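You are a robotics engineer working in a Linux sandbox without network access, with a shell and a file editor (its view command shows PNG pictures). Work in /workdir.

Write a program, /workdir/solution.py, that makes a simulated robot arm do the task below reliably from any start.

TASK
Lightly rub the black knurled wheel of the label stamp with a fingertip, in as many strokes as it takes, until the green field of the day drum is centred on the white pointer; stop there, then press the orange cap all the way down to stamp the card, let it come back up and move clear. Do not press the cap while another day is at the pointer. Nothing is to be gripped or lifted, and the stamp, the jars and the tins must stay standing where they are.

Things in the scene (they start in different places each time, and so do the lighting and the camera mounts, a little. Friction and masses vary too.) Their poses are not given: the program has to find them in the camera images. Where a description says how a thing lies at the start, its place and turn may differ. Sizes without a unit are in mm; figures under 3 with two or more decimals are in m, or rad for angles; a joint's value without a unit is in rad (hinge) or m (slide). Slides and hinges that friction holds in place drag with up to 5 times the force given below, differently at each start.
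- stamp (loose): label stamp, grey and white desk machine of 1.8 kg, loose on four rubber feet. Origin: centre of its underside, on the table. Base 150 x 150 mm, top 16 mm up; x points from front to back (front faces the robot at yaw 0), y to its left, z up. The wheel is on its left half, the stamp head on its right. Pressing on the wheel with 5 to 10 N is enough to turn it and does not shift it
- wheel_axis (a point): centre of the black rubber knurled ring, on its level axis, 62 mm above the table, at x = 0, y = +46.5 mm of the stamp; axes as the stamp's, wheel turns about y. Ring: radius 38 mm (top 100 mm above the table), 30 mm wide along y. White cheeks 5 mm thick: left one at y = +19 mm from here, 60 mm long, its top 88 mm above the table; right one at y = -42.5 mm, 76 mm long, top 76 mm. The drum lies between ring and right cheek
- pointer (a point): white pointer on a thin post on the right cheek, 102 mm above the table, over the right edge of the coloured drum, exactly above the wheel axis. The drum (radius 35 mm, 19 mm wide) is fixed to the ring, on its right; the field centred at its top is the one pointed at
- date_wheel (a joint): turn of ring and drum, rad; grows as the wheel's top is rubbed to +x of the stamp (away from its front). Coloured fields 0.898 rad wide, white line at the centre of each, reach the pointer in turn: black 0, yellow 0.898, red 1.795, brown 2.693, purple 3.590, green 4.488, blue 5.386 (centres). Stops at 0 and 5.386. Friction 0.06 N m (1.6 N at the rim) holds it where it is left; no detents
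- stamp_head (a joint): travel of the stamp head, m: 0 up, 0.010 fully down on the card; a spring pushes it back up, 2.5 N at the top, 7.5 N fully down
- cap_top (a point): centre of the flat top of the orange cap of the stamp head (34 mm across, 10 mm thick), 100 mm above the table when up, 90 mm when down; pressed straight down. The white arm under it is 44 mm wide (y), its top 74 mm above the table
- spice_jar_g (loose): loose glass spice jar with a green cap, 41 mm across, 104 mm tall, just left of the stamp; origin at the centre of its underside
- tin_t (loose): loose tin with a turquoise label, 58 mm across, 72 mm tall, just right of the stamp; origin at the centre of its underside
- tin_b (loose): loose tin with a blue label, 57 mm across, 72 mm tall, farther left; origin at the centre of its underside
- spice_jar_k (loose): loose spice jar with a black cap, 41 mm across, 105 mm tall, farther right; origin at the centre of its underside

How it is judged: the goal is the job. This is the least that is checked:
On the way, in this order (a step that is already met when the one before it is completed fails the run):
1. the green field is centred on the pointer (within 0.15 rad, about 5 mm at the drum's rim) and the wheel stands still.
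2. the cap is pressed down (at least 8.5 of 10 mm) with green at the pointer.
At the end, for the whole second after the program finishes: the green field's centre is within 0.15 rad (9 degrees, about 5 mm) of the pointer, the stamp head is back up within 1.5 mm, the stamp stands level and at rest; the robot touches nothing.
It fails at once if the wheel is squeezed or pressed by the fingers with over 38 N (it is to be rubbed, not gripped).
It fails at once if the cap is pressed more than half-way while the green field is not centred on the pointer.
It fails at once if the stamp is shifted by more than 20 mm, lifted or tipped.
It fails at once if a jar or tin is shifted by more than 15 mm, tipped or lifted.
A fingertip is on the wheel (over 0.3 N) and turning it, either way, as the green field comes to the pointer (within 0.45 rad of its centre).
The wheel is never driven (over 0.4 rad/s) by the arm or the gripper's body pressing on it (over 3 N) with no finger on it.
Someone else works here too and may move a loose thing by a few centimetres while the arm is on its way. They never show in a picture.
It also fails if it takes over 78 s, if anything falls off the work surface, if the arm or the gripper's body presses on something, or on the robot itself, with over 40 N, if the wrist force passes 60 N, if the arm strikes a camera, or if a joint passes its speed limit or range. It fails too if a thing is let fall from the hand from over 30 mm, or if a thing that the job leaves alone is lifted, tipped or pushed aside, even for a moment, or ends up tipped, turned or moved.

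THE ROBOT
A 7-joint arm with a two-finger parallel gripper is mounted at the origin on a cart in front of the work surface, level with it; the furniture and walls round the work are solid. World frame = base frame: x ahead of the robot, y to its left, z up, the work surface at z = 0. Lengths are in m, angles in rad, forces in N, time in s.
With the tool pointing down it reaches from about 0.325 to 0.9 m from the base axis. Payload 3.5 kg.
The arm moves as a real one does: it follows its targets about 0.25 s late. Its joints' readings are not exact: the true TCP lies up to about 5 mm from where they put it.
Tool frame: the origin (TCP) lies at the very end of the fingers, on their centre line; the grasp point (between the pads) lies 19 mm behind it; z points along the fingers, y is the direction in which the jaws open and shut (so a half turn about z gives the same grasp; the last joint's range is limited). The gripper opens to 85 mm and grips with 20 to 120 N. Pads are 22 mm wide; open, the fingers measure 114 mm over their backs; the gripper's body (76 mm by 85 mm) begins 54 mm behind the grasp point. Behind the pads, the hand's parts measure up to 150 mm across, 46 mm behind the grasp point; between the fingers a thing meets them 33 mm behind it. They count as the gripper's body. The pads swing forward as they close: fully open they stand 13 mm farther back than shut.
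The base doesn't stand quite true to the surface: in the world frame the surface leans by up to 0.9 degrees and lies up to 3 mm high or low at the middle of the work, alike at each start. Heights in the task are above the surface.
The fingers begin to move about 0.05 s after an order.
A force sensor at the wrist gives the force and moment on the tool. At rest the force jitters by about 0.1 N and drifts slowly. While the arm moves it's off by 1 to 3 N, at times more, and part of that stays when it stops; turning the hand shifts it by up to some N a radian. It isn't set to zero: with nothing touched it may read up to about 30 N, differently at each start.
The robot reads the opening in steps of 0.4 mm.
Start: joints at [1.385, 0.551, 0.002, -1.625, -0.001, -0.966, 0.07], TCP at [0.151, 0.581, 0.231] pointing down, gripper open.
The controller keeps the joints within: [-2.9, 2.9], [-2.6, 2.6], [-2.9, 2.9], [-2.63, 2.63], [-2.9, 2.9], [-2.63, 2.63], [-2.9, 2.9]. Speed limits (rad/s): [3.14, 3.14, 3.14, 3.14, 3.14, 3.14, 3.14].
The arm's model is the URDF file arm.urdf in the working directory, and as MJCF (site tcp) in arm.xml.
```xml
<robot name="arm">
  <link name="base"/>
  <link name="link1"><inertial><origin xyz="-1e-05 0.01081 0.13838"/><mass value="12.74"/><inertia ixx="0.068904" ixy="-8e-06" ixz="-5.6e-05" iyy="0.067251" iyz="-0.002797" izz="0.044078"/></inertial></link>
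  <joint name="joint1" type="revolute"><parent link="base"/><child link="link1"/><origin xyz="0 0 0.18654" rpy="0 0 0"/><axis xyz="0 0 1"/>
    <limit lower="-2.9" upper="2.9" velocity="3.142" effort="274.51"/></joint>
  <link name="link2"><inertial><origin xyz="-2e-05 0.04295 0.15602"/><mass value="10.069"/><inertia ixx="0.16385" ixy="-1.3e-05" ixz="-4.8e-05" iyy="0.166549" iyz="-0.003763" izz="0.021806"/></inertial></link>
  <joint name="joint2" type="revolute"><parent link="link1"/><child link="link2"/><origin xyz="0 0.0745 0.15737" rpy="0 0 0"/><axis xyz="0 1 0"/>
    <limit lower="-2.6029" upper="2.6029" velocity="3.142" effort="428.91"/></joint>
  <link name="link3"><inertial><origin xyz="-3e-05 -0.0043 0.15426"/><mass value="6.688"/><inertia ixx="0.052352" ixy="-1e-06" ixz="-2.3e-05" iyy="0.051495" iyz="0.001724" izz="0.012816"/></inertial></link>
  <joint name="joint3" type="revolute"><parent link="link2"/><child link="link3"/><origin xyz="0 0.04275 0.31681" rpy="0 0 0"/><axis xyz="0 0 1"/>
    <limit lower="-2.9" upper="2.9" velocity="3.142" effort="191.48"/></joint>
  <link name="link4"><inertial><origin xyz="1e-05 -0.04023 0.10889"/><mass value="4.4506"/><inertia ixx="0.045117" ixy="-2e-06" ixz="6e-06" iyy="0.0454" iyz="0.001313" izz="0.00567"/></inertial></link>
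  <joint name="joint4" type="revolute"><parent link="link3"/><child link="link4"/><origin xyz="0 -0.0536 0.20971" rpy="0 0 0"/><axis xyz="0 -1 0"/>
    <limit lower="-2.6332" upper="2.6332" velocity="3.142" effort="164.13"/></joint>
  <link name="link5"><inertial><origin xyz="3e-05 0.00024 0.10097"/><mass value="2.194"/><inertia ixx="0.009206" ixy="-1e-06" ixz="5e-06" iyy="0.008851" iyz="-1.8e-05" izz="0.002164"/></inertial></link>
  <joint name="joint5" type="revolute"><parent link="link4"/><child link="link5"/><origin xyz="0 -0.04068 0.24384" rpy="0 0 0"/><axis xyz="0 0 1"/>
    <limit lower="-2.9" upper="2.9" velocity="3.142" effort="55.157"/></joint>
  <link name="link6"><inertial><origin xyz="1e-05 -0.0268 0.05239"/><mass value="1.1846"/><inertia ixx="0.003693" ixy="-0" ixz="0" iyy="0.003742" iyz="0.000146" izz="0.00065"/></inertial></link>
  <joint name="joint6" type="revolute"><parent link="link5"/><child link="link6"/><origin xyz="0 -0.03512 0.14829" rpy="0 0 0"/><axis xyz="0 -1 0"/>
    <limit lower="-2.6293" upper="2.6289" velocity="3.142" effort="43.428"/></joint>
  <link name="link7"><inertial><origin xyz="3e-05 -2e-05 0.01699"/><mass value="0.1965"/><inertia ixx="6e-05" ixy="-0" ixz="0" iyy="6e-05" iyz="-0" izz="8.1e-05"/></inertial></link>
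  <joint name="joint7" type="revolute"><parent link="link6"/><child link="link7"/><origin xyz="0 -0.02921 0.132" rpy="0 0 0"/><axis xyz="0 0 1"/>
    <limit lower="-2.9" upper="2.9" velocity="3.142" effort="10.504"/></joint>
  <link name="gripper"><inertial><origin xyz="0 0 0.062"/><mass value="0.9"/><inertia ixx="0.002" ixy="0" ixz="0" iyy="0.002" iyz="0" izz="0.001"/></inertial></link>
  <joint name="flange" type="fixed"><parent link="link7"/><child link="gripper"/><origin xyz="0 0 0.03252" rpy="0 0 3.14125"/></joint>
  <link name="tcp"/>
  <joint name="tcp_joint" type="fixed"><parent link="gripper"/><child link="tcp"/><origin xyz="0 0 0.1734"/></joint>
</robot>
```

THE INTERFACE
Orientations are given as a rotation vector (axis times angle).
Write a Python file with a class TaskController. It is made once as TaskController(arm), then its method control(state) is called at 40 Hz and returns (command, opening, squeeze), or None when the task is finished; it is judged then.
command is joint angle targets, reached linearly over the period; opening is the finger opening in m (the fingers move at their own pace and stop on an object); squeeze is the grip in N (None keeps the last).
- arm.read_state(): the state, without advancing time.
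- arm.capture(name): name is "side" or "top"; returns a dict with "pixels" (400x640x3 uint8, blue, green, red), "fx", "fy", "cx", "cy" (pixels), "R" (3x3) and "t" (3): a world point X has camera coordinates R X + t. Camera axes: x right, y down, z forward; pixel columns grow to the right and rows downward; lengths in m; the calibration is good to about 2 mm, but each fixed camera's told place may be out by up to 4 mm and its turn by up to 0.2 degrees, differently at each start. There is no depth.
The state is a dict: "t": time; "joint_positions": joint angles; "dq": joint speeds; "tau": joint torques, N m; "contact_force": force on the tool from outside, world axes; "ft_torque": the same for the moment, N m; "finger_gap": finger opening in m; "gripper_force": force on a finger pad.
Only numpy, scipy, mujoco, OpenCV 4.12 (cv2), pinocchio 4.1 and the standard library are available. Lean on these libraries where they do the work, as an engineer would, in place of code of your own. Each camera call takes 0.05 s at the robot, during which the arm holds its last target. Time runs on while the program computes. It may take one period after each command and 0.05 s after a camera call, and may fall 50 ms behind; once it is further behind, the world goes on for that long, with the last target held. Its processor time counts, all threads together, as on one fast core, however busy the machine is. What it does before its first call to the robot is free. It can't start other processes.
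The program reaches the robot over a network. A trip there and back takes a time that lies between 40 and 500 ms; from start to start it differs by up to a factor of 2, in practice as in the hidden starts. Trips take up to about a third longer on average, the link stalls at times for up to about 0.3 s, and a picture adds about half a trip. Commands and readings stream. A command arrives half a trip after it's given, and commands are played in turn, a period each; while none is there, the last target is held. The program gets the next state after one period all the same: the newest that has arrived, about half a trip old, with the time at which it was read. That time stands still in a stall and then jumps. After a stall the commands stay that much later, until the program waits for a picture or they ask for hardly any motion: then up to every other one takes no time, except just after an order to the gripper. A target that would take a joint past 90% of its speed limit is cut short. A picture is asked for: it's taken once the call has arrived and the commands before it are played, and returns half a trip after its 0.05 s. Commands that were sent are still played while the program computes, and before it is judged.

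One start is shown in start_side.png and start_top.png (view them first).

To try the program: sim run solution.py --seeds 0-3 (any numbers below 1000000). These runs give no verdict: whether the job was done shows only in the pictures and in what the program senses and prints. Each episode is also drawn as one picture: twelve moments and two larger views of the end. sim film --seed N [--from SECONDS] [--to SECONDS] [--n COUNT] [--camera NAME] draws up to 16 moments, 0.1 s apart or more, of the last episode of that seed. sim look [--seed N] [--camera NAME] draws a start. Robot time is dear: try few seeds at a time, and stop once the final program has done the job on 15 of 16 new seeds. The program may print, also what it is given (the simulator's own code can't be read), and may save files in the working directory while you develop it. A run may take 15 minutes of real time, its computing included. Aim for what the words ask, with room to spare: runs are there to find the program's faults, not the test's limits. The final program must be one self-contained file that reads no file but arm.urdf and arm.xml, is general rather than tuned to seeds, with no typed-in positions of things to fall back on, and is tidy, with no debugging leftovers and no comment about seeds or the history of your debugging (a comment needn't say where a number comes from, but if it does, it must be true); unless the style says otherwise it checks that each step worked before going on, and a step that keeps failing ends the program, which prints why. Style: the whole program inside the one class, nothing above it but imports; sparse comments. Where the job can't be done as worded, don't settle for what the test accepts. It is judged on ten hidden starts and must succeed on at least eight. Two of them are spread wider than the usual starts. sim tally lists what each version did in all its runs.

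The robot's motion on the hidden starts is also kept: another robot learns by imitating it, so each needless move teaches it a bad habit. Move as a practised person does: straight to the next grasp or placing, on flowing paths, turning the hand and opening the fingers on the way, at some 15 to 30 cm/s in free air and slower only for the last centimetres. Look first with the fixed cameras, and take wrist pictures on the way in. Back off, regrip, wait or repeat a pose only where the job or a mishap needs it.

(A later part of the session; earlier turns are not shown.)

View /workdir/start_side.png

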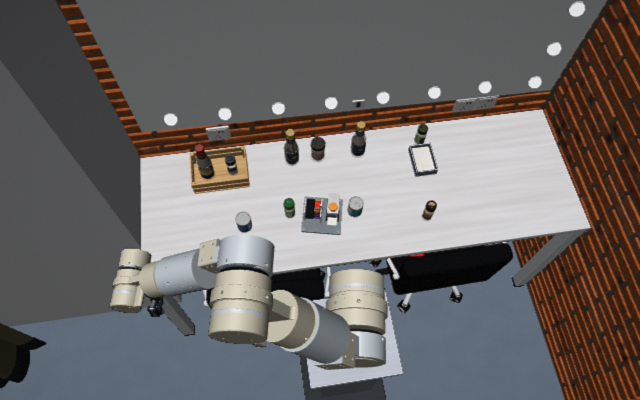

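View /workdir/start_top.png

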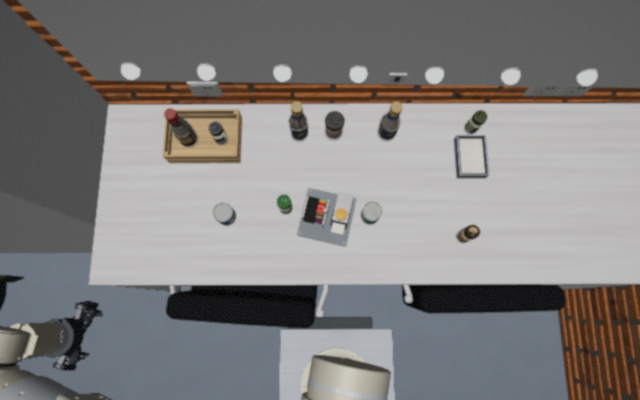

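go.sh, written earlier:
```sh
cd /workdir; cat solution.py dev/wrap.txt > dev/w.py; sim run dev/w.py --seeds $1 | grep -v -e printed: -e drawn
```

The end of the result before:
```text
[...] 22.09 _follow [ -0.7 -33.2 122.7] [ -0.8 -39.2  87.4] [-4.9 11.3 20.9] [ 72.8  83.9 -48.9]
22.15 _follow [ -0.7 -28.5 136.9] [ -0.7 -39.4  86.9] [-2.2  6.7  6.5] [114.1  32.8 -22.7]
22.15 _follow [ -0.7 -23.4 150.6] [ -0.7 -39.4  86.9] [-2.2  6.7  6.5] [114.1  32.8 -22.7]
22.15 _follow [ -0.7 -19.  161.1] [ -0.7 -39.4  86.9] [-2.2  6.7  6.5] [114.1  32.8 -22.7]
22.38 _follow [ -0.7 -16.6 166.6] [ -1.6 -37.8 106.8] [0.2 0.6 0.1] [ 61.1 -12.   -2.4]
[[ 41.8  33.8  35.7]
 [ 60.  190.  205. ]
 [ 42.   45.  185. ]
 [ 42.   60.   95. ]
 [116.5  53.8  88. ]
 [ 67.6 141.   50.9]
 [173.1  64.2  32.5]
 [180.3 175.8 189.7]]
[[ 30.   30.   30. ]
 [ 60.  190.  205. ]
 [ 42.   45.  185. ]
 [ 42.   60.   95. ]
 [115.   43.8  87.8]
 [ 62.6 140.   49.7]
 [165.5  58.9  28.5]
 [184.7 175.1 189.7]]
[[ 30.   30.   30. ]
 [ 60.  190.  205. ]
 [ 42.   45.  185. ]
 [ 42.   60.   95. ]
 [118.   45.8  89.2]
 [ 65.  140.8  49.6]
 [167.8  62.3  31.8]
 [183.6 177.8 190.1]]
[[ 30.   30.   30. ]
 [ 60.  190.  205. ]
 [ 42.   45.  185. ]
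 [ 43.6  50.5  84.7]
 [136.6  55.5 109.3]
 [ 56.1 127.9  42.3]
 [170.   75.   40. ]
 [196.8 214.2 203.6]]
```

```bash
cd /workdir; python - <<'E'
s=open('solution.py').read()
def rep(a,b):
    global s
    assert s.count(a)==1,a
    s=s.replace(a,b)
def between(a,b,new):
    global s
    i=s.index(a);j=s.index(b,i);s=s[:i]+new+s[j:]
rep("[42, 60, 95], [105, 42, 80],\n                              [55, 140, 50], [170, 75, 40], [190, 190, 190]","[41, 55, 91], [118, 46, 90],\n                              [62, 140, 50], [168, 62, 31], [185, 182, 189]")
rep("AIM, ACCEPT = 0.05, 0.075","AIM, ACCEPT = 0.055, 0.075")
rep("1.5, 11.5, 28.0","1.5, 10.5, 28.0")
rep("        self.pressure, self.drag, self.trim, self.along = 8.0, 3.0, 0.0, 0.0\n","        self.pressure, self.drag, self.trim, self.along = 8.0, 3.0, 0.0, 0.0\n        self.turn_per_metre = 1.06 / self.RING\n")
between("    def _set_day","    # ------------------------------------------------------------------ fingertip",'''    def _set_day(self):
        poor_strokes = 0
        while self.touching or abs(self.GREEN - self.angle) > self.ACCEPT:
            before, covered = self.angle, None
            if abs(self.GREEN - before) > self.AIM:
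                covered = yield from self._stroke()
            if not covered:
                yield from self._lift()
            if (yield from self._look()):
                yield from self._lift()
                yield from self._approach()
            if covered is not None and not self._followed(self.angle - before, covered):
                poor_strokes += 1
                self.pressure = min(self.pressure + 2.0, 14.0)
                if poor_strokes > 5:
                    raise self.Failure("the wheel does not follow the fingertip")

    def _stroke(self):
        """Rubs towards green, from where the tip rests if there is room; returns the distance covered."""
        travel = (self.GREEN - self.angle) / self.turn_per_metre
        way = np.sign(travel)
        if not (self.touching and self.STROKE_FROM < way * self.along < self.STROKE_END - abs(travel)):
            start, travel = self._plan_stroke()
            yield from self._swing_to(start)
            yield from self._touch()
        return (yield from self._rub(travel)) if self.touching else 0.0

    def _plan_stroke(self):
        """Start and travel along the rim of the next of the equal strokes still needed."""
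        left = (self.GREEN - self.angle) / self.turn_per_metre
        span = self.STROKE_TO - self.STROKE_FROM
        travel = left / max(1, np.ceil(abs(left) / span))
        return travel * self.STROKE_FROM / span, travel

    def _followed(self, turned, covered):
        """Whether a stroke turned the wheel about as planned; long ones refine the plan for the next."""
        if abs(covered) < 0.006:
            return covered != 0
        share = turned / covered / self.turn_per_metre
        if abs(covered) > 0.02 and 0.85 < share < 1.15:
            self.turn_per_metre *= 0.5 + 0.5 * share
        return share > 0.85

    def _stamp(self):
        up = np.array([0, 0, 1.0])
        for _ in range(3):
            offset = self.centre - self.AXIS[::2]
            top = self.origin + self.axes @ (self.CAP + [offset[0], 0, offset[1]])
            yield from self._glide([self.target + 0.015 * up, top + 0.03 * up, top + 0.025 * up, top + 0.007 * up],
                                   0.17, flow=0.02)
            if (yield from self._press(top)):
                return
            yield from self._glide([top + 0.03 * up], 0.1)
            yield from self._approach()
            yield from self._set_day()
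        raise self.Failure("the cap does not go all the way down")

    def _press(self, top):
        """Pushes down until the head's stop is felt; true if that is one full travel below the top."""
        height, push = self.target[2] - top[2], 0.0
        for _ in range(int(5 / self.DT)):
            tip, force = self._sense()
            reached = tip[2] - top[2]
            if reached > 0.003:
                self._tare()
            if force[2] > self.BOTTOM_FORCE:
                yield from self._hold(0.1)
                return abs(reached + self.CAP_TRAVEL) < 0.004
            if reached < -self.CAP_TRAVEL - 0.006:
                break
            height = max(height - 0.02 * self.DT, min(0.001 - self.CAP_TRAVEL, reached))
            if height < 0:
                push = min(push + (24 if push < 12 else 4) * self.DT, 20)
            yield self._command(top + [0, 0, height] - self._give([0, 0, push]))
        return False

''')
between("        jacobian = self._jacobian(self.q)[:3]","    def _swing_to",'''        return self._world(point - self.trim * normal) - self._give(self.axes[:, ::2] @ force)

''')
rep('''    def _working_hand(self):''','''    def _give(self, force):
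        """How far the tip falls short of its target under a force."""
        jacobian = self._jacobian(self.q)[:3]
        return (jacobian / self.JOINT_STIFFNESS @ jacobian.T + self.CONTACT_GIVE * np.eye(3)) @ force

    def _working_hand(self):''')
between("            path = []\n","                point, normal = self._rim(start",'''            # An oval in share of the way and clearance: the tip lands heading into the next stroke.
            oval = np.array([[0, depth], [0, 0.014], [0.6, 0.011], [1.2, 0.013], [1, 0.001]])
            path = []
            for u, height in BPoly(oval[:, None], [0, 1])(np.linspace(0, 1, 60)):
''')
rep("floor = min(gap - 0.0025, -0.001 if self.rim_known else np.inf)","floor = min(gap - 0.002, -0.0015) if self.rim_known else gap - 0.003")
between("    def _lift(self):","    # ------------------------------------------------------------------ arm",'''    def _lift(self):
        """Leaves the rim along its normal, so as not to turn the wheel, and rises clear of it."""
        point, normal = self._rim(self._on_rim(self.target)[0])
        x, z = point + 0.008 * normal
        self.touching = False
        yield from self._glide([self._world([x, z]), self._world([x, self.centre[1] + self.RING + 0.014])], 0.08)

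''')
open('solution.py','w').write(s)
E
sh dev/go.sh 1-4
```

```text
seed 1: ran (18.68 s, 0.12 s of it while the program computed)
  peaks (forces smoothed over 0.04 s; joint_speed as a share of its limit): {'wrist_N': 18.96, 'joint_speed': 0.29}
    t0.0 side [0.4681 0.0045 0.5806 0.0148 0.007 ] 2.254 q 5666 3.3 1.00 c [0. 0.] drag 3.0 trim 0.0 al 0.0
    t0.0 top [0.4654 0.0128 0.5798 0.016  0.0029] 2.249 q 8382 2.9 1.00 c [0. 0.] drag 3.0 trim 0.0 al 0.0
    t3.5 top [0.4653 0.0128 0.5799 0.016  0.0029] 2.249 q 8428 2.8 1.00 c [0. 0.] drag 3.0 trim 0.0 al 0.0
    t8.7 top [0.4653 0.0128 0.5784 0.016  0.0029] 3.389 q 6082 3.3 1.00 c [-0.1 -2.4] drag 3.8 trim -0.1 al 25.4
    t12.5 top [0.4653 0.0129 0.5787 0.016  0.0029] 4.469 q 4346 4.5 1.00 c [-0.3 -2.5] drag 3.8 trim 0.1 al 25.4
    t13.2 top [0.4653 0.0129 0.5792 0.016  0.0029] 4.489 q 4864 4.1 1.00 c [-0.3 -2.5] drag 3.8 trim 0.1 al 25.4
    Stamped with green +0.001 rad from the pointer.
    key 0550
seed 2: ran (21.22 s)
  peaks (forces smoothed over 0.04 s; joint_speed as a share of its limit): {'wrist_N': 21.55, 'joint_speed': 0.14}
    t0.0 side [ 0.4697  0.0707 -0.1362  0.0109  0.0109] 1.523 q 5928 3.9 1.00 c [0. 0.] drag 3.0 trim 0.0 al 0.0
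    t0.0 top [ 0.4663  0.0623 -0.1392  0.016   0.0041] 1.52 q 9765 2.9 1.00 c [0. 0.] drag 3.0 trim 0.0 al 0.0
    t3.2 top [ 0.4663  0.0624 -0.1394  0.016   0.0041] 1.52 q 10781 2.7 1.00 c [0. 0.] drag 3.0 trim 0.0 al 0.0
    t8.2 top [ 0.4664  0.0624 -0.1391  0.016   0.0041] 2.34 q 10217 2.4 1.00 c [-4.7 -3.6] drag 5.9 trim 0.2 al 26.9
    t11.9 top [ 0.4664  0.0624 -0.1394  0.016   0.0041] 3.44 q 8019 3.1 1.00 c [-5.5 -3.4] drag 6.5 trim -0.3 al 25.5
    t15.5 top [ 0.4664  0.0624 -0.1396  0.016   0.0041] 4.5 q 7648 3.3 1.00 c [-5.8 -3.4] drag 6.6 trim -0.3 al 24.1
    t16.1 top [ 0.4664  0.0624 -0.1398  0.016   0.0041] 4.51 q 7001 3.5 1.00 c [-5.8 -3.4] drag 6.6 trim -0.3 al 24.1
    Stamped with green +0.022 rad from the pointer.
    key 0166
seed 3: ran (23.79 s)
  peaks (forces smoothed over 0.04 s; joint_speed as a share of its limit): {'wrist_N': 16.14, 'joint_speed': 0.15}
    t0.0 side [ 0.5911 -0.0376  0.0988  0.0096  0.0078] 0.887 q 13943 3.7 1.00 c [0. 0.] drag 3.0 trim 0.0 al 0.0
    t0.0 top [ 0.5896 -0.0353  0.1018  0.016   0.0048] 0.906 q 16557 3.2 1.00 c [0. 0.] drag 3.0 trim 0.0 al 0.0
    t3.7 top [ 0.5896 -0.0352  0.1024  0.016   0.0048] 0.906 q 17344 3.1 1.00 c [0. 0.] drag 3.0 trim 0.0 al 0.0
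    t9.5 top [ 0.5898 -0.0352  0.1002  0.016   0.0048] 1.986 q 15682 2.1 1.00 c [-1.3 -4.9] drag 7.1 trim -0.4 al 29.1
    t13.6 top [ 0.5898 -0.0352  0.1005  0.016   0.0048] 3.266 q 13715 2.1 1.00 c [-1.5 -4.8] drag 7.2 trim -0.2 al 28.6
    t17.8 top [ 0.5898 -0.0352  0.1006  0.016   0.0048] 4.436 q 12269 2.5 1.00 c [-1.6 -4.8] drag 6.3 trim -0.2 al 27.2
    t18.6 top [ 0.5898 -0.0352  0.1006  0.016   0.0048] 4.436 q 13126 2.3 1.00 c [-1.6 -4.8] drag 6.3 trim -0.2 al 27.2
    Stamped with green -0.052 rad from the pointer.
    key 1949
seed 4: ran (17.98 s)
  peaks (forces smoothed over 0.04 s; joint_speed as a share of its limit): {'wrist_N': 16.42, 'joint_speed': 0.14}
    t0.0 side [5.458e-01 5.000e-04 3.740e-02 1.260e-02 6.700e-03] 2.164 q 11524 2.7 1.00 c [0. 0.] drag 3.0 trim 0.0 al 0.0
    t0.0 top [0.544  0.0044 0.0299 0.016  0.0039] 2.169 q 14118 2.8 1.00 c [0. 0.] drag 3.0 trim 0.0 al 0.0
    t3.4 top [0.544  0.0045 0.031  0.016  0.0039] 2.17 q 14064 2.9 1.00 c [0. 0.] drag 3.0 trim 0.0 al 0.0
    t8.8 top [0.5441 0.0045 0.0297 0.016  0.0039] 3.389 q 15329 2.2 1.00 c [ 1.9 -4.3] drag 3.4 trim -0.6 al 25.2
    t12.4 top [0.5441 0.0046 0.0299 0.016  0.0039] 4.489 q 16153 2.4 1.00 c [ 2.  -4.3] drag 2.9 trim -0.4 al 24.3
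    t13.1 top [0.5441 0.0045 0.0299 0.016  0.0039] 4.509 q 16185 2.5 1.00 c [ 2.  -4.3] drag 2.9 trim -0.4 al 24.3
    Stamped with green +0.021 rad from the pointer.
    key 4957
4 run
```

```bash
cd /workdir; python dev/show.py 1949; cp dev/p.png dev/p2.png; python dev/show.py 0166;  python dev/pr.py 0166 | head -32
```

View /workdir/dev/p.png

View /workdir/dev/p2.png

View /workdir/dev/z.png

```text
17.17 _follow [ -5.3 -38.5 113.7] [ 13.6  21.  121. ] [-1.1  0.   0.2] [39.5  8.4 -1.8]
17.19 _follow [ -5.8 -39.9 108.4] [ 12.9  18.5 121.1] [-0.4 -0.2  0.1] [39.1  8.4 -0. ]
17.32 _follow [ -5.8 -40.  105.3] [  8.2   2.8 122.1] [0.4 0.7 0.8] [35.4  9.3 -1.4]
17.39 _follow [ -5.8 -40.  103.6] [  5.1  -7.5 122. ] [-0.1  0.1  0.2] [34.6  9.1 -1.5]
17.47 _press [ -5.8 -40.  102.1] [  2.  -17.6 120.8] [-0.2 -1.1 -1.2] [32.2 11.1 -2.9]
17.54 _press [ -5.8 -40.  100.6] [ -0.6 -25.9 118.4] [ 0.2 -0.1  0.5] [30.6 10.3 -3.4]
17.60 _press [ -5.8 -40.   99.1] [ -2.1 -30.4 115.8] [ 0.6 -0.5  0.9] [31.1 11.  -2.2]
17.69 _press [ -5.8 -40.   97.6] [ -3.8 -34.7 110.9] [-0.1 -0.3 -0.1] [33.2  9.9 -2.1]
17.77 _press [ -5.8 -40.   96. ] [ -4.6 -36.6 107.7] [-0.4 -0.1 -0.8] [34.1  9.1 -1.9]
17.84 _press [ -5.9 -39.8  94.2] [ -5.  -37.8 105.3] [0.1 0.5 0.5] [34.   9.6 -2.3]
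17.90 _press [ -6.  -39.7  92.4] [ -5.2 -38.4 103.8] [-0.2 -0.1  0.1] [33.7  9.8 -3.7]
17.98 _press [ -6.1 -39.5  90.6] [ -5.3 -38.9 101.9] [-0.1  0.4  0.4] [34.9 10.  -2.5]
18.06 _press [ -6.2 -39.4  88.7] [ -5.4 -39.2 100.3] [0.2 0.1 0.2] [36.3  9.1 -2.5]
18.13 _press [ -6.3 -39.2  86.9] [ -5.5 -39.4  98.7] [0.1 0.6 0.1] [34.5  9.  -1.4]
18.21 _press [ -6.3 -39.1  85.6] [ -5.5 -39.5  97.2] [0.2 0.8 2.3] [29.6 14.6 -3.9]
18.28 _press [ -6.4 -39.   85.4] [ -5.6 -39.5  95.7] [-0.1  1.5  3.3] [28.6 17.3 -5.1]
18.36 _press [ -6.4 -38.9  85.3] [ -5.6 -39.5  93.9] [-0.2  1.3  4.1] [24.8 15.8 -3.8]
18.44 _press [ -6.4 -38.9  85.3] [ -5.7 -39.5  92. ] [-0.2  2.   5.2] [23.4 14.  -4.9]
18.51 _press [ -6.4 -38.9  85.2] [ -5.7 -39.5  90.4] [0.2 2.4 5. ] [18.5 11.8 -2.4]
18.57 _press [ -6.5 -38.9  85.2] [ -5.7 -39.5  89. ] [0.1 2.5 5.5] [16.9 11.4 -2.7]
18.67 _hold [ -6.5 -38.9  85.1] [ -5.7 -39.5  88.2] [-0.   3.  11.1] [-1.1 17.1 -4.9]
18.74 _hold [ -6.5 -38.9  85.1] [ -5.8 -39.4  88.3] [-1.   4.2 15.4] [-19.2  32.3 -13.5]
18.81 _follow [ -6.5 -38.8  85.8] [ -5.8 -39.4  88.4] [-1.8  4.8 18.4] [-27.   47.  -18.8]
18.89 _follow [ -6.5 -38.7  90.3] [ -5.8 -39.4  88.5] [-2.2  5.2 20.1] [-38.1  52.5 -21.2]
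18.97 _follow [ -6.5 -37.7 100.2] [ -5.8 -39.4  88.5] [-2.3  5.4 20.8] [-43.5  54.8 -21.5]
18.97 _follow [ -6.5 -35.2 114. ] [ -5.8 -39.4  88.5] [-2.3  5.4 20.8] [-43.5  54.8 -21.5]
18.97 _follow [ -6.5 -31.5 128.5] [ -5.8 -39.4  88.5] [-2.3  5.4 20.8] [-43.5  54.8 -21.5]
19.19 _follow [ -6.5 -27.1 142.8] [ -5.7 -39.5  89.1] [0.4 1.8 5.8] [14.3  4.5  0.5]
19.26 _follow [ -6.5 -22.5 156.1] [ -5.7 -39.5  90.6] [0.9 1.4 5.3] [ 20.3 -10.2   6.4]
19.34 _follow [ -6.5 -19.  165.4] [ -5.6 -39.5  93.1] [1.9 1.9 2.6] [ 47.8 -27.8  14.8]
19.41 _follow [ -6.5 -17.4 169.5] [ -6.4 -39.6  98.1] [ 1.1  0.2 -1.7] [34.6  1.1  2.1]
19.49 _follow [ -6.5 -17.1 170.2] [ -7.7 -37.8 108.5] [ 0.2 -0.4 -0.9] [36.7 11.6 -3.2]
```

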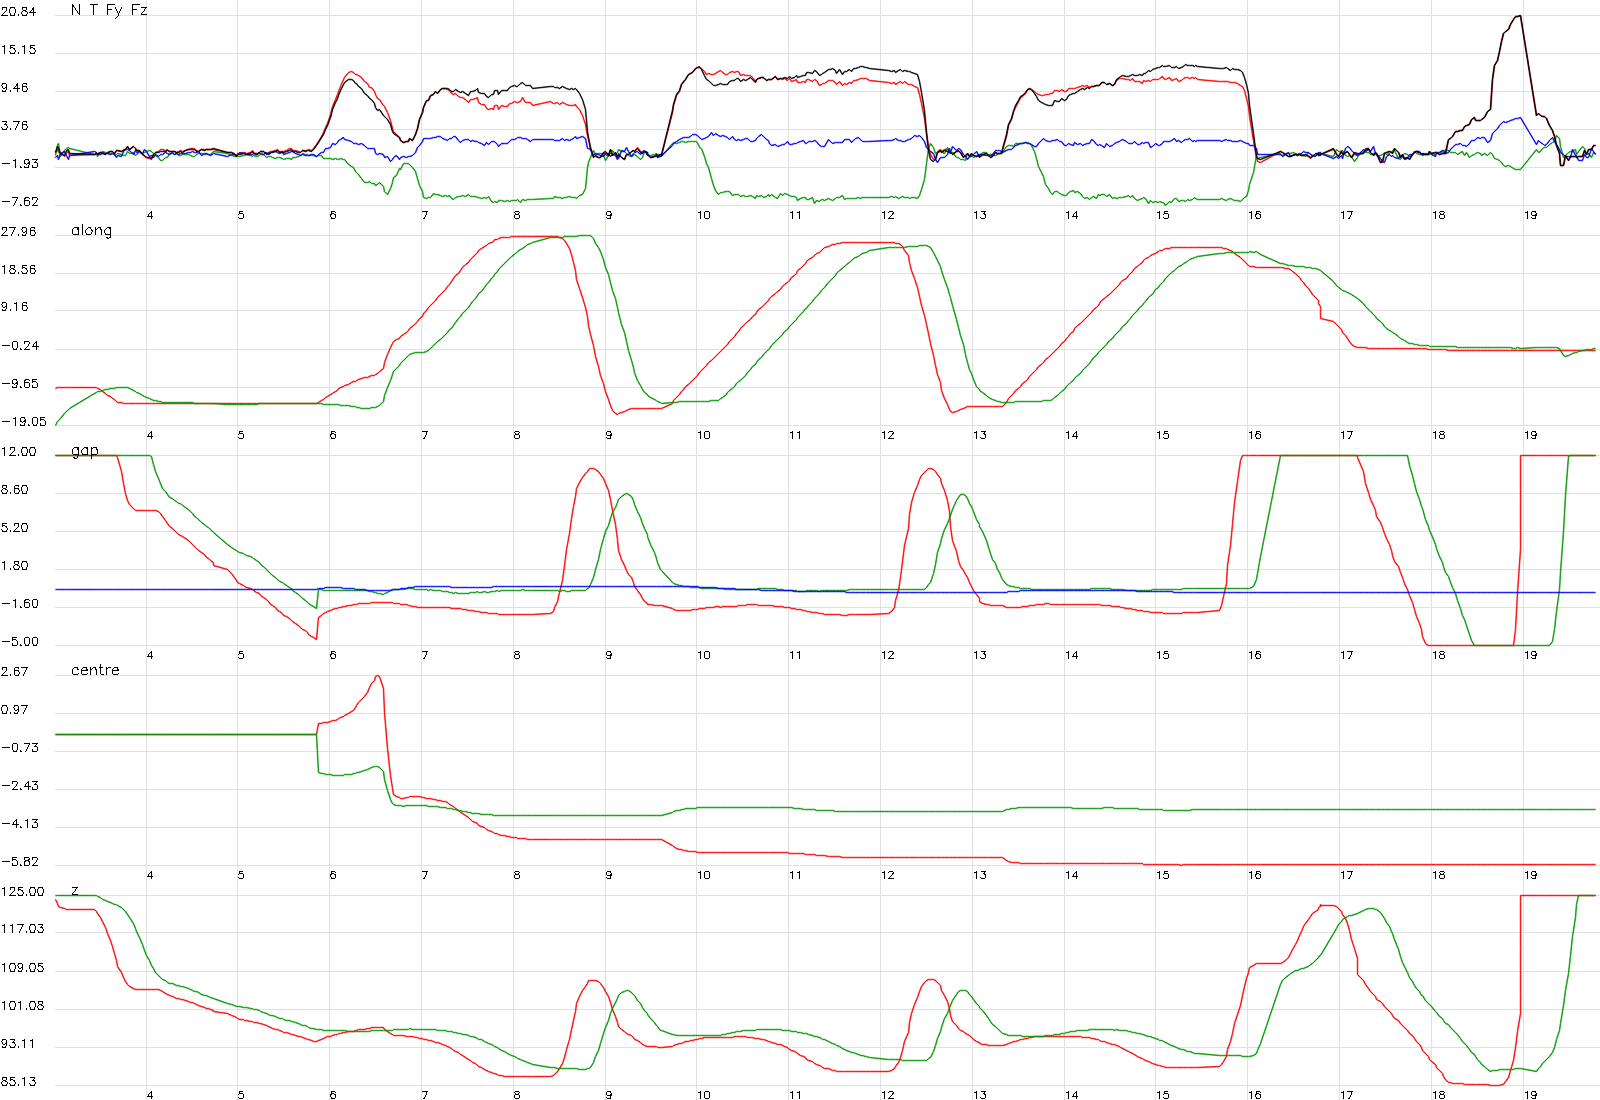

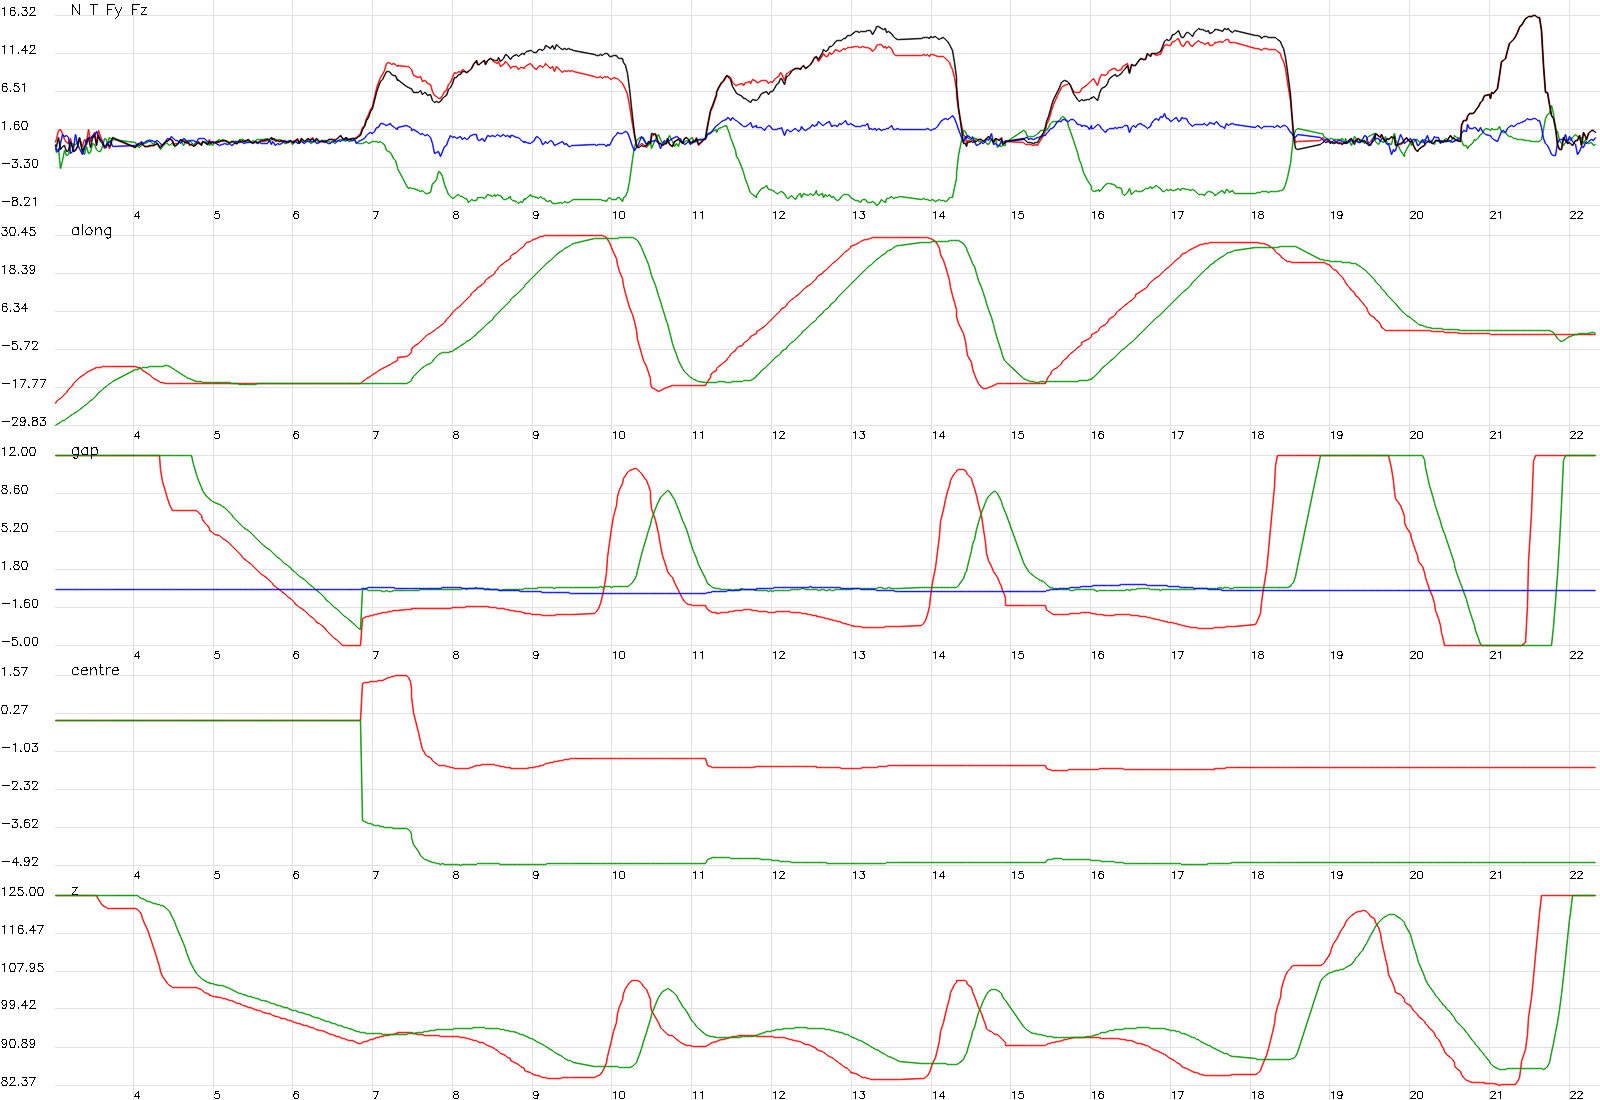

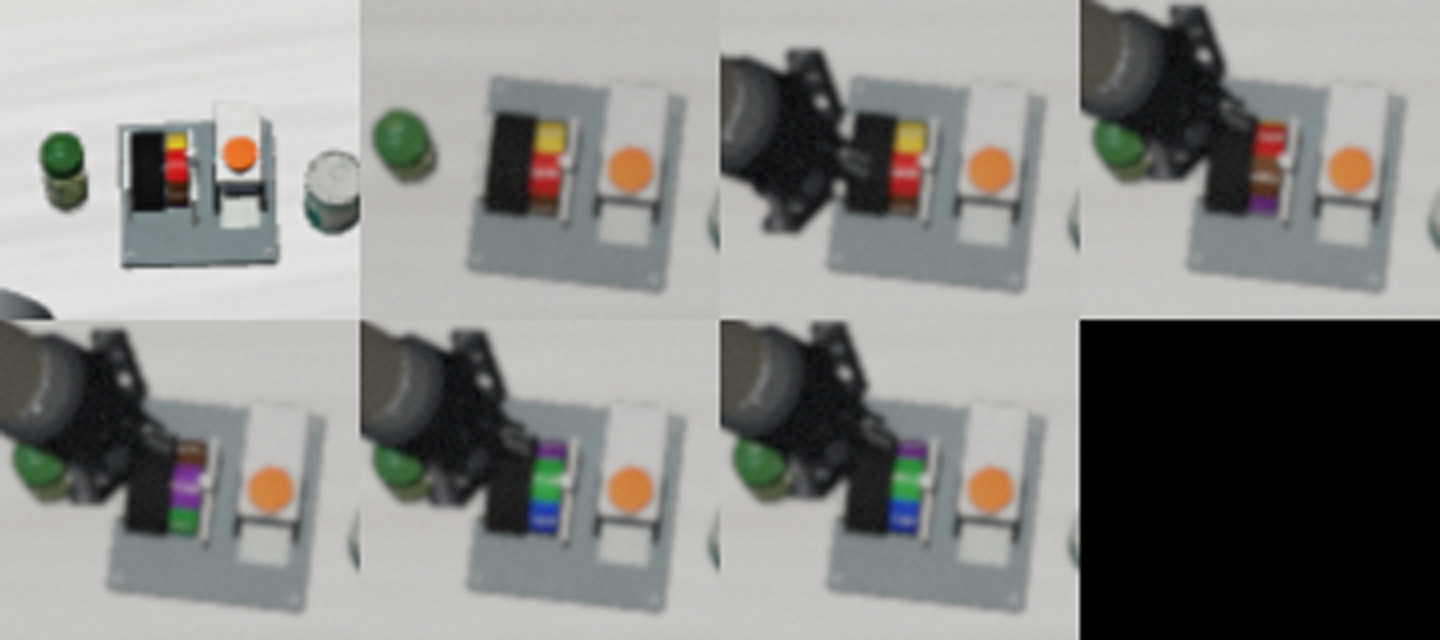

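```bash
cd /workdir; cat > dev/ed.py <<'E'
s=open('/workdir/solution.py').read()
def rep(a,b):
    global s
    assert s.count(a)==1,a
    s=s.replace(a,b)
def between(a,b,new):
    global s
    i=s.index(a);j=s.index(b,i);s=s[:i]+new+s[j:]
def save():open('/workdir/solution.py','w').write(s)
E
python - <<'E'
import sys;sys.path.insert(0,'dev');from ed import *
rep("self.centre_cov = np.eye(2) * 0.004 ** 2","self.centre_cov = np.diag([0.0035, 0.006]) ** 2\n        self.last_felt = np.zeros(3)")
rep("""        if self.fresh and force @ normal > self.TOUCH_FORCE:
            self.centre_cov += np.eye(2) * 2e-5 ** 2
            gain = self.centre_cov @ normal / (normal @ self.centre_cov @ normal + 0.0004 ** 2)
""","""        if force @ normal > self.TOUCH_FORCE and np.linalg.norm(tip - self.last_felt) > 0.0006:
            self.last_felt = tip
            self.centre_cov += np.eye(2) * 3e-5 ** 2
            gain = self.centre_cov @ normal / (normal @ self.centre_cov @ normal + 0.0003 ** 2)
""")
rep("""                if abs(travel) - left > 0.008 and speed > 0.01:
                    self.drag += 0.05 * (np.clip(-way * tangential, 1, 10) - self.drag)
""","""                if abs(travel) - left > 0.012 or -way * tangential > self.drag:
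                    self.drag += 0.07 * (np.clip(-way * tangential, 1, 9) - self.drag)
                self.pressure = max(self.pressure, 1.4 * self.drag)
""")
rep("cruise = 0.025 if self.centre_cov[0, 0] < 0.001 ** 2 else 0.014","cruise = np.interp(np.sqrt(self.centre_cov[0, 0]), [0.001, 0.0025], [0.026, 0.010])")
rep("min(0.001 - self.CAP_TRAVEL, reached)","min(0.002 - self.CAP_TRAVEL, reached)")
rep("= 8.0, 3.0, 0.0, 0.0","= 8.5, 3.5, 0.0, 0.0")
rep("return share > 0.85","return share > 0.75")
rep("clearance = 0.002 if self.rim_known else 0.007","clearance = 0.002 if self.rim_known else 0.006")
save()
E
cat > dev/ov.py <<'E'
import sys,glob,pickle,numpy as np,cv2,os
sys.path.insert(0,'.');from solution import *
class A:
    def read_state(s):return dict(t=0,joint_positions=np.zeros(7),contact_force=np.zeros(3))
c=TaskController(A());ims=[]
for f in sorted(glob.glob('dev/log_*'),key=os.path.getmtime)[-int(sys.argv[1]):]:
    log,caps=pickle.load(open(f,'rb'));name,cam,q,v,a,_,err,_=caps[-2]
    tip,H=c._kinematics(q);l=log[-1];o,Ax=l['origin'],l['axes'];loc=(tip-o)@Ax-np.r_[l['centre'][0],0,l['centre'][1]-.062]
    X,Y=np.meshgrid(np.linspace(.06,-.04,300),np.linspace(.09,-.01,300),indexing='ij')
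    uv=c._project(cam,v,np.c_[X.ravel(),Y.ravel(),0*X.ravel()+.098]).T[::-1]
    im=np.stack([map_coordinates(cam['pixels'][...,k],uv,float,3).reshape(300,300) for k in range(3)],-1)
    im=((im.clip(0,255)/255)**.6*255).astype(np.uint8)
    for y in(.0315,.0615):im[::6,int((.09-y)*3000)]=(0,255,255)
    # predicted far (right) corner of the pads, carried along the camera ray to the drawn plane
    P=loc-.022*(H[:,0]@Ax);e=(-cam['R'].T@cam['t']-o)@Ax;P=P+(e-P)*(.098-P[2])/(e[2]-P[2])
    cv2.drawMarker(im,(int((.09-P[1])*3000),int((.06-P[0])*3000)),(0,0,255),0,14,1);ims.append(im)
while len(ims)%5:ims.append(ims[0]*0)
cv2.imwrite('dev/z.png',np.vstack([np.hstack(ims[i:i+5]) for i in range(0,len(ims),5)]))
E
sh dev/go.sh 5-9; python dev/ov.py 10
```

View /workdir/dev/z.png

```text
seed 5: ran (19.09 s)
  peaks (forces smoothed over 0.04 s; joint_speed as a share of its limit): {'wrist_N': 18.48, 'joint_speed': 0.14}
    t0.0 side [0.4744 0.0229 0.006  0.0134 0.0045] 1.907 q 9542 3.4 1.00 c [0. 0.] drag 3.5 trim 0.0 al 0.0
    t0.0 top [0.4746 0.0201 0.002  0.016  0.0016] 1.904 q 10843 3.2 1.00 c [0. 0.] drag 3.5 trim 0.0 al 0.0
    t3.5 top [0.4746 0.0204 0.0027 0.016  0.0016] 1.904 q 11332 3.1 1.00 c [0. 0.] drag 3.5 trim 0.0 al 0.0
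    t8.9 top [0.4746 0.0203 0.0027 0.016  0.0016] 3.314 q 14546 2.3 1.00 c [-0.9 -3.2] drag 2.9 trim -0.3 al 30.4
    t12.9 top [0.4746 0.0204 0.0025 0.016  0.0016] 4.464 q 15993 2.3 1.00 c [-1.  -3.2] drag 2.8 trim -0.3 al 26.0
    t13.6 top [0.4746 0.0203 0.0027 0.016  0.0016] 4.494 q 18714 2.1 1.00 c [-1.  -3.2] drag 2.8 trim -0.3 al 26.0
    Stamped with green +0.006 rad from the pointer.
    key 0846
seed 6: ran (18.77 s)
  peaks (forces smoothed over 0.04 s; joint_speed as a share of its limit): {'wrist_N': 16.87, 'joint_speed': 0.13}
    t0.0 side [ 0.5563 -0.0737 -0.2374  0.0137  0.0066] 2.039 q 18532 2.0 1.00 c [0. 0.] drag 3.5 trim 0.0 al 0.0
    t0.0 top [ 0.5503 -0.0745 -0.2339  0.016   0.0023] 2.012 q 11131 3.0 1.00 c [0. 0.] drag 3.5 trim 0.0 al 0.0
    t3.7 top [ 0.5503 -0.0745 -0.234   0.016   0.0023] 2.012 q 11082 3.0 1.00 c [0. 0.] drag 3.5 trim 0.0 al 0.0
    t9.1 top [ 0.5503 -0.0744 -0.2337  0.016   0.0023] 3.382 q 14496 1.9 1.00 c [-3.2 -4.3] drag 5.9 trim -0.2 al 31.6
    t12.8 top [ 0.5504 -0.0744 -0.2336  0.016   0.0023] 4.482 q 12489 2.8 1.00 c [-3.4 -4.2] drag 5.7 trim -0.4 al 25.2
    t13.5 top [ 0.5504 -0.0745 -0.2345  0.016   0.0023] 4.492 q 12004 3.0 1.00 c [-3.4 -4.2] drag 5.7 trim -0.4 al 25.2
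    Stamped with green +0.004 rad from the pointer.
    key 2033
seed 7: ran (21.32 s)
  peaks (forces smoothed over 0.04 s; joint_speed as a share of its limit): {'wrist_N': 16.92, 'joint_speed': 0.15}
    t0.0 side [ 0.5211  0.1841  0.0699  0.0104 -0.0014] 1.292 q 6885 5.4 1.00 c [0. 0.] drag 3.5 trim 0.0 al 0.0
    t0.0 top [ 0.5213  0.1789  0.0682  0.016  -0.0028] 1.279 q 16274 2.3 1.00 c [0. 0.] drag 3.5 trim 0.0 al 0.0
    t2.9 top [ 0.5213  0.1791  0.0686  0.016  -0.0028] 1.279 q 16566 2.3 1.00 c [0. 0.] drag 3.5 trim 0.0 al 0.0
    t8.3 top [ 0.5214  0.1791  0.0681  0.016  -0.0028] 2.409 q 15247 2.1 1.00 c [ 0.6 -4.9] drag 6.4 trim -0.4 al 24.5
    t11.8 top [ 0.5214  0.1791  0.0678  0.016  -0.0028] 3.409 q 14621 2.2 1.00 c [ 0.5 -4.9] drag 6.5 trim -0.4 al 23.2
    t15.4 top [ 0.5214  0.1791  0.0678  0.016  -0.0028] 4.499 q 15944 2.4 1.00 c [ 0.6 -4.9] drag 6.2 trim -0.5 al 24.4
    t16.1 top [ 0.5214  0.179   0.0682  0.016  -0.0028] 4.519 q 15973 2.5 1.00 c [ 0.6 -4.9] drag 6.2 trim -0.5 al 24.4
    Stamped with green +0.031 rad from the pointer.
    key 1155
seed 8: ran (17.53 s, 0.08 s of it while the program computed)
  peaks (forces smoothed over 0.04 s; joint_speed as a share of its limit): {'wrist_N': 17.13, 'joint_speed': 0.16}
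    t0.0 side [0.4873 0.122  0.258  0.0156 0.0099] 2.535 q 9865 2.8 1.00 c [0. 0.] drag 3.5 trim 0.0 al 0.0
    t0.0 top [0.486  0.1227 0.2573 0.016  0.0084] 2.549 q 12563 2.4 1.00 c [0. 0.] drag 3.5 trim 0.0 al 0.0
    t3.0 top [0.486  0.1229 0.2578 0.016  0.0084] 2.549 q 12213 2.5 1.00 c [0. 0.] drag 3.5 trim 0.0 al 0.0
    t8.1 top [0.486  0.1229 0.2567 0.016  0.0084] 3.539 q 14935 2.2 1.00 c [-0.2 -3.8] drag 2.8 trim -0.1 al 22.5
    t11.4 top [0.486  0.123  0.257  0.016  0.0084] 4.479 q 14571 2.3 1.00 c [-0.3 -3.8] drag 2.8 trim -0.1 al 21.8
    t12.1 top [0.4861 0.123  0.2568 0.016  0.0084] 4.529 q 16259 2.2 1.00 c [-0.3 -3.8] drag 2.8 trim -0.1 al 21.8
    Stamped with green +0.041 rad from the pointer.
    key 0128
seed 9: ran (21.72 s)
  peaks (forces smoothed over 0.04 s; joint_speed as a share of its limit): {'wrist_N': 17.31, 'joint_speed': 0.15}
    t0.0 side [0.5613 0.0659 0.0799 0.0094 0.0049] 1.41 q 12059 3.5 1.00 c [0. 0.] drag 3.5 trim 0.0 al 0.0
    t0.0 top [0.5695 0.0593 0.0761 0.016  0.0034] 1.392 q 18033 2.6 1.00 c [0. 0.] drag 3.5 trim 0.0 al 0.0
    t3.3 top [0.5696 0.0593 0.0741 0.016  0.0034] 1.392 q 18225 2.6 1.00 c [0. 0.] drag 3.5 trim 0.0 al 0.0
    t8.6 top [0.5697 0.0593 0.0723 0.016  0.0034] 2.482 q 14381 2.1 1.00 c [-2.2 -5. ] drag 6.4 trim -0.2 al 26.2
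    t12.1 top [0.57   0.0593 0.0712 0.016  0.0034] 3.492 q 15913 2.1 1.00 c [-2.3 -5. ] drag 6.5 trim -0.3 al 23.2
    t15.7 top [0.57   0.0592 0.0726 0.016  0.0034] 4.482 q 14940 2.6 1.00 c [-2.4 -4.9] drag 6.1 trim -0.4 al 23.0
    t16.4 top [0.57   0.0592 0.0724 0.016  0.0034] 4.502 q 13288 2.7 1.00 c [-2.4 -4.9] drag 6.1 trim -0.4 al 23.0
    Stamped with green +0.014 rad from the pointer.
    key 2091
5 run
```

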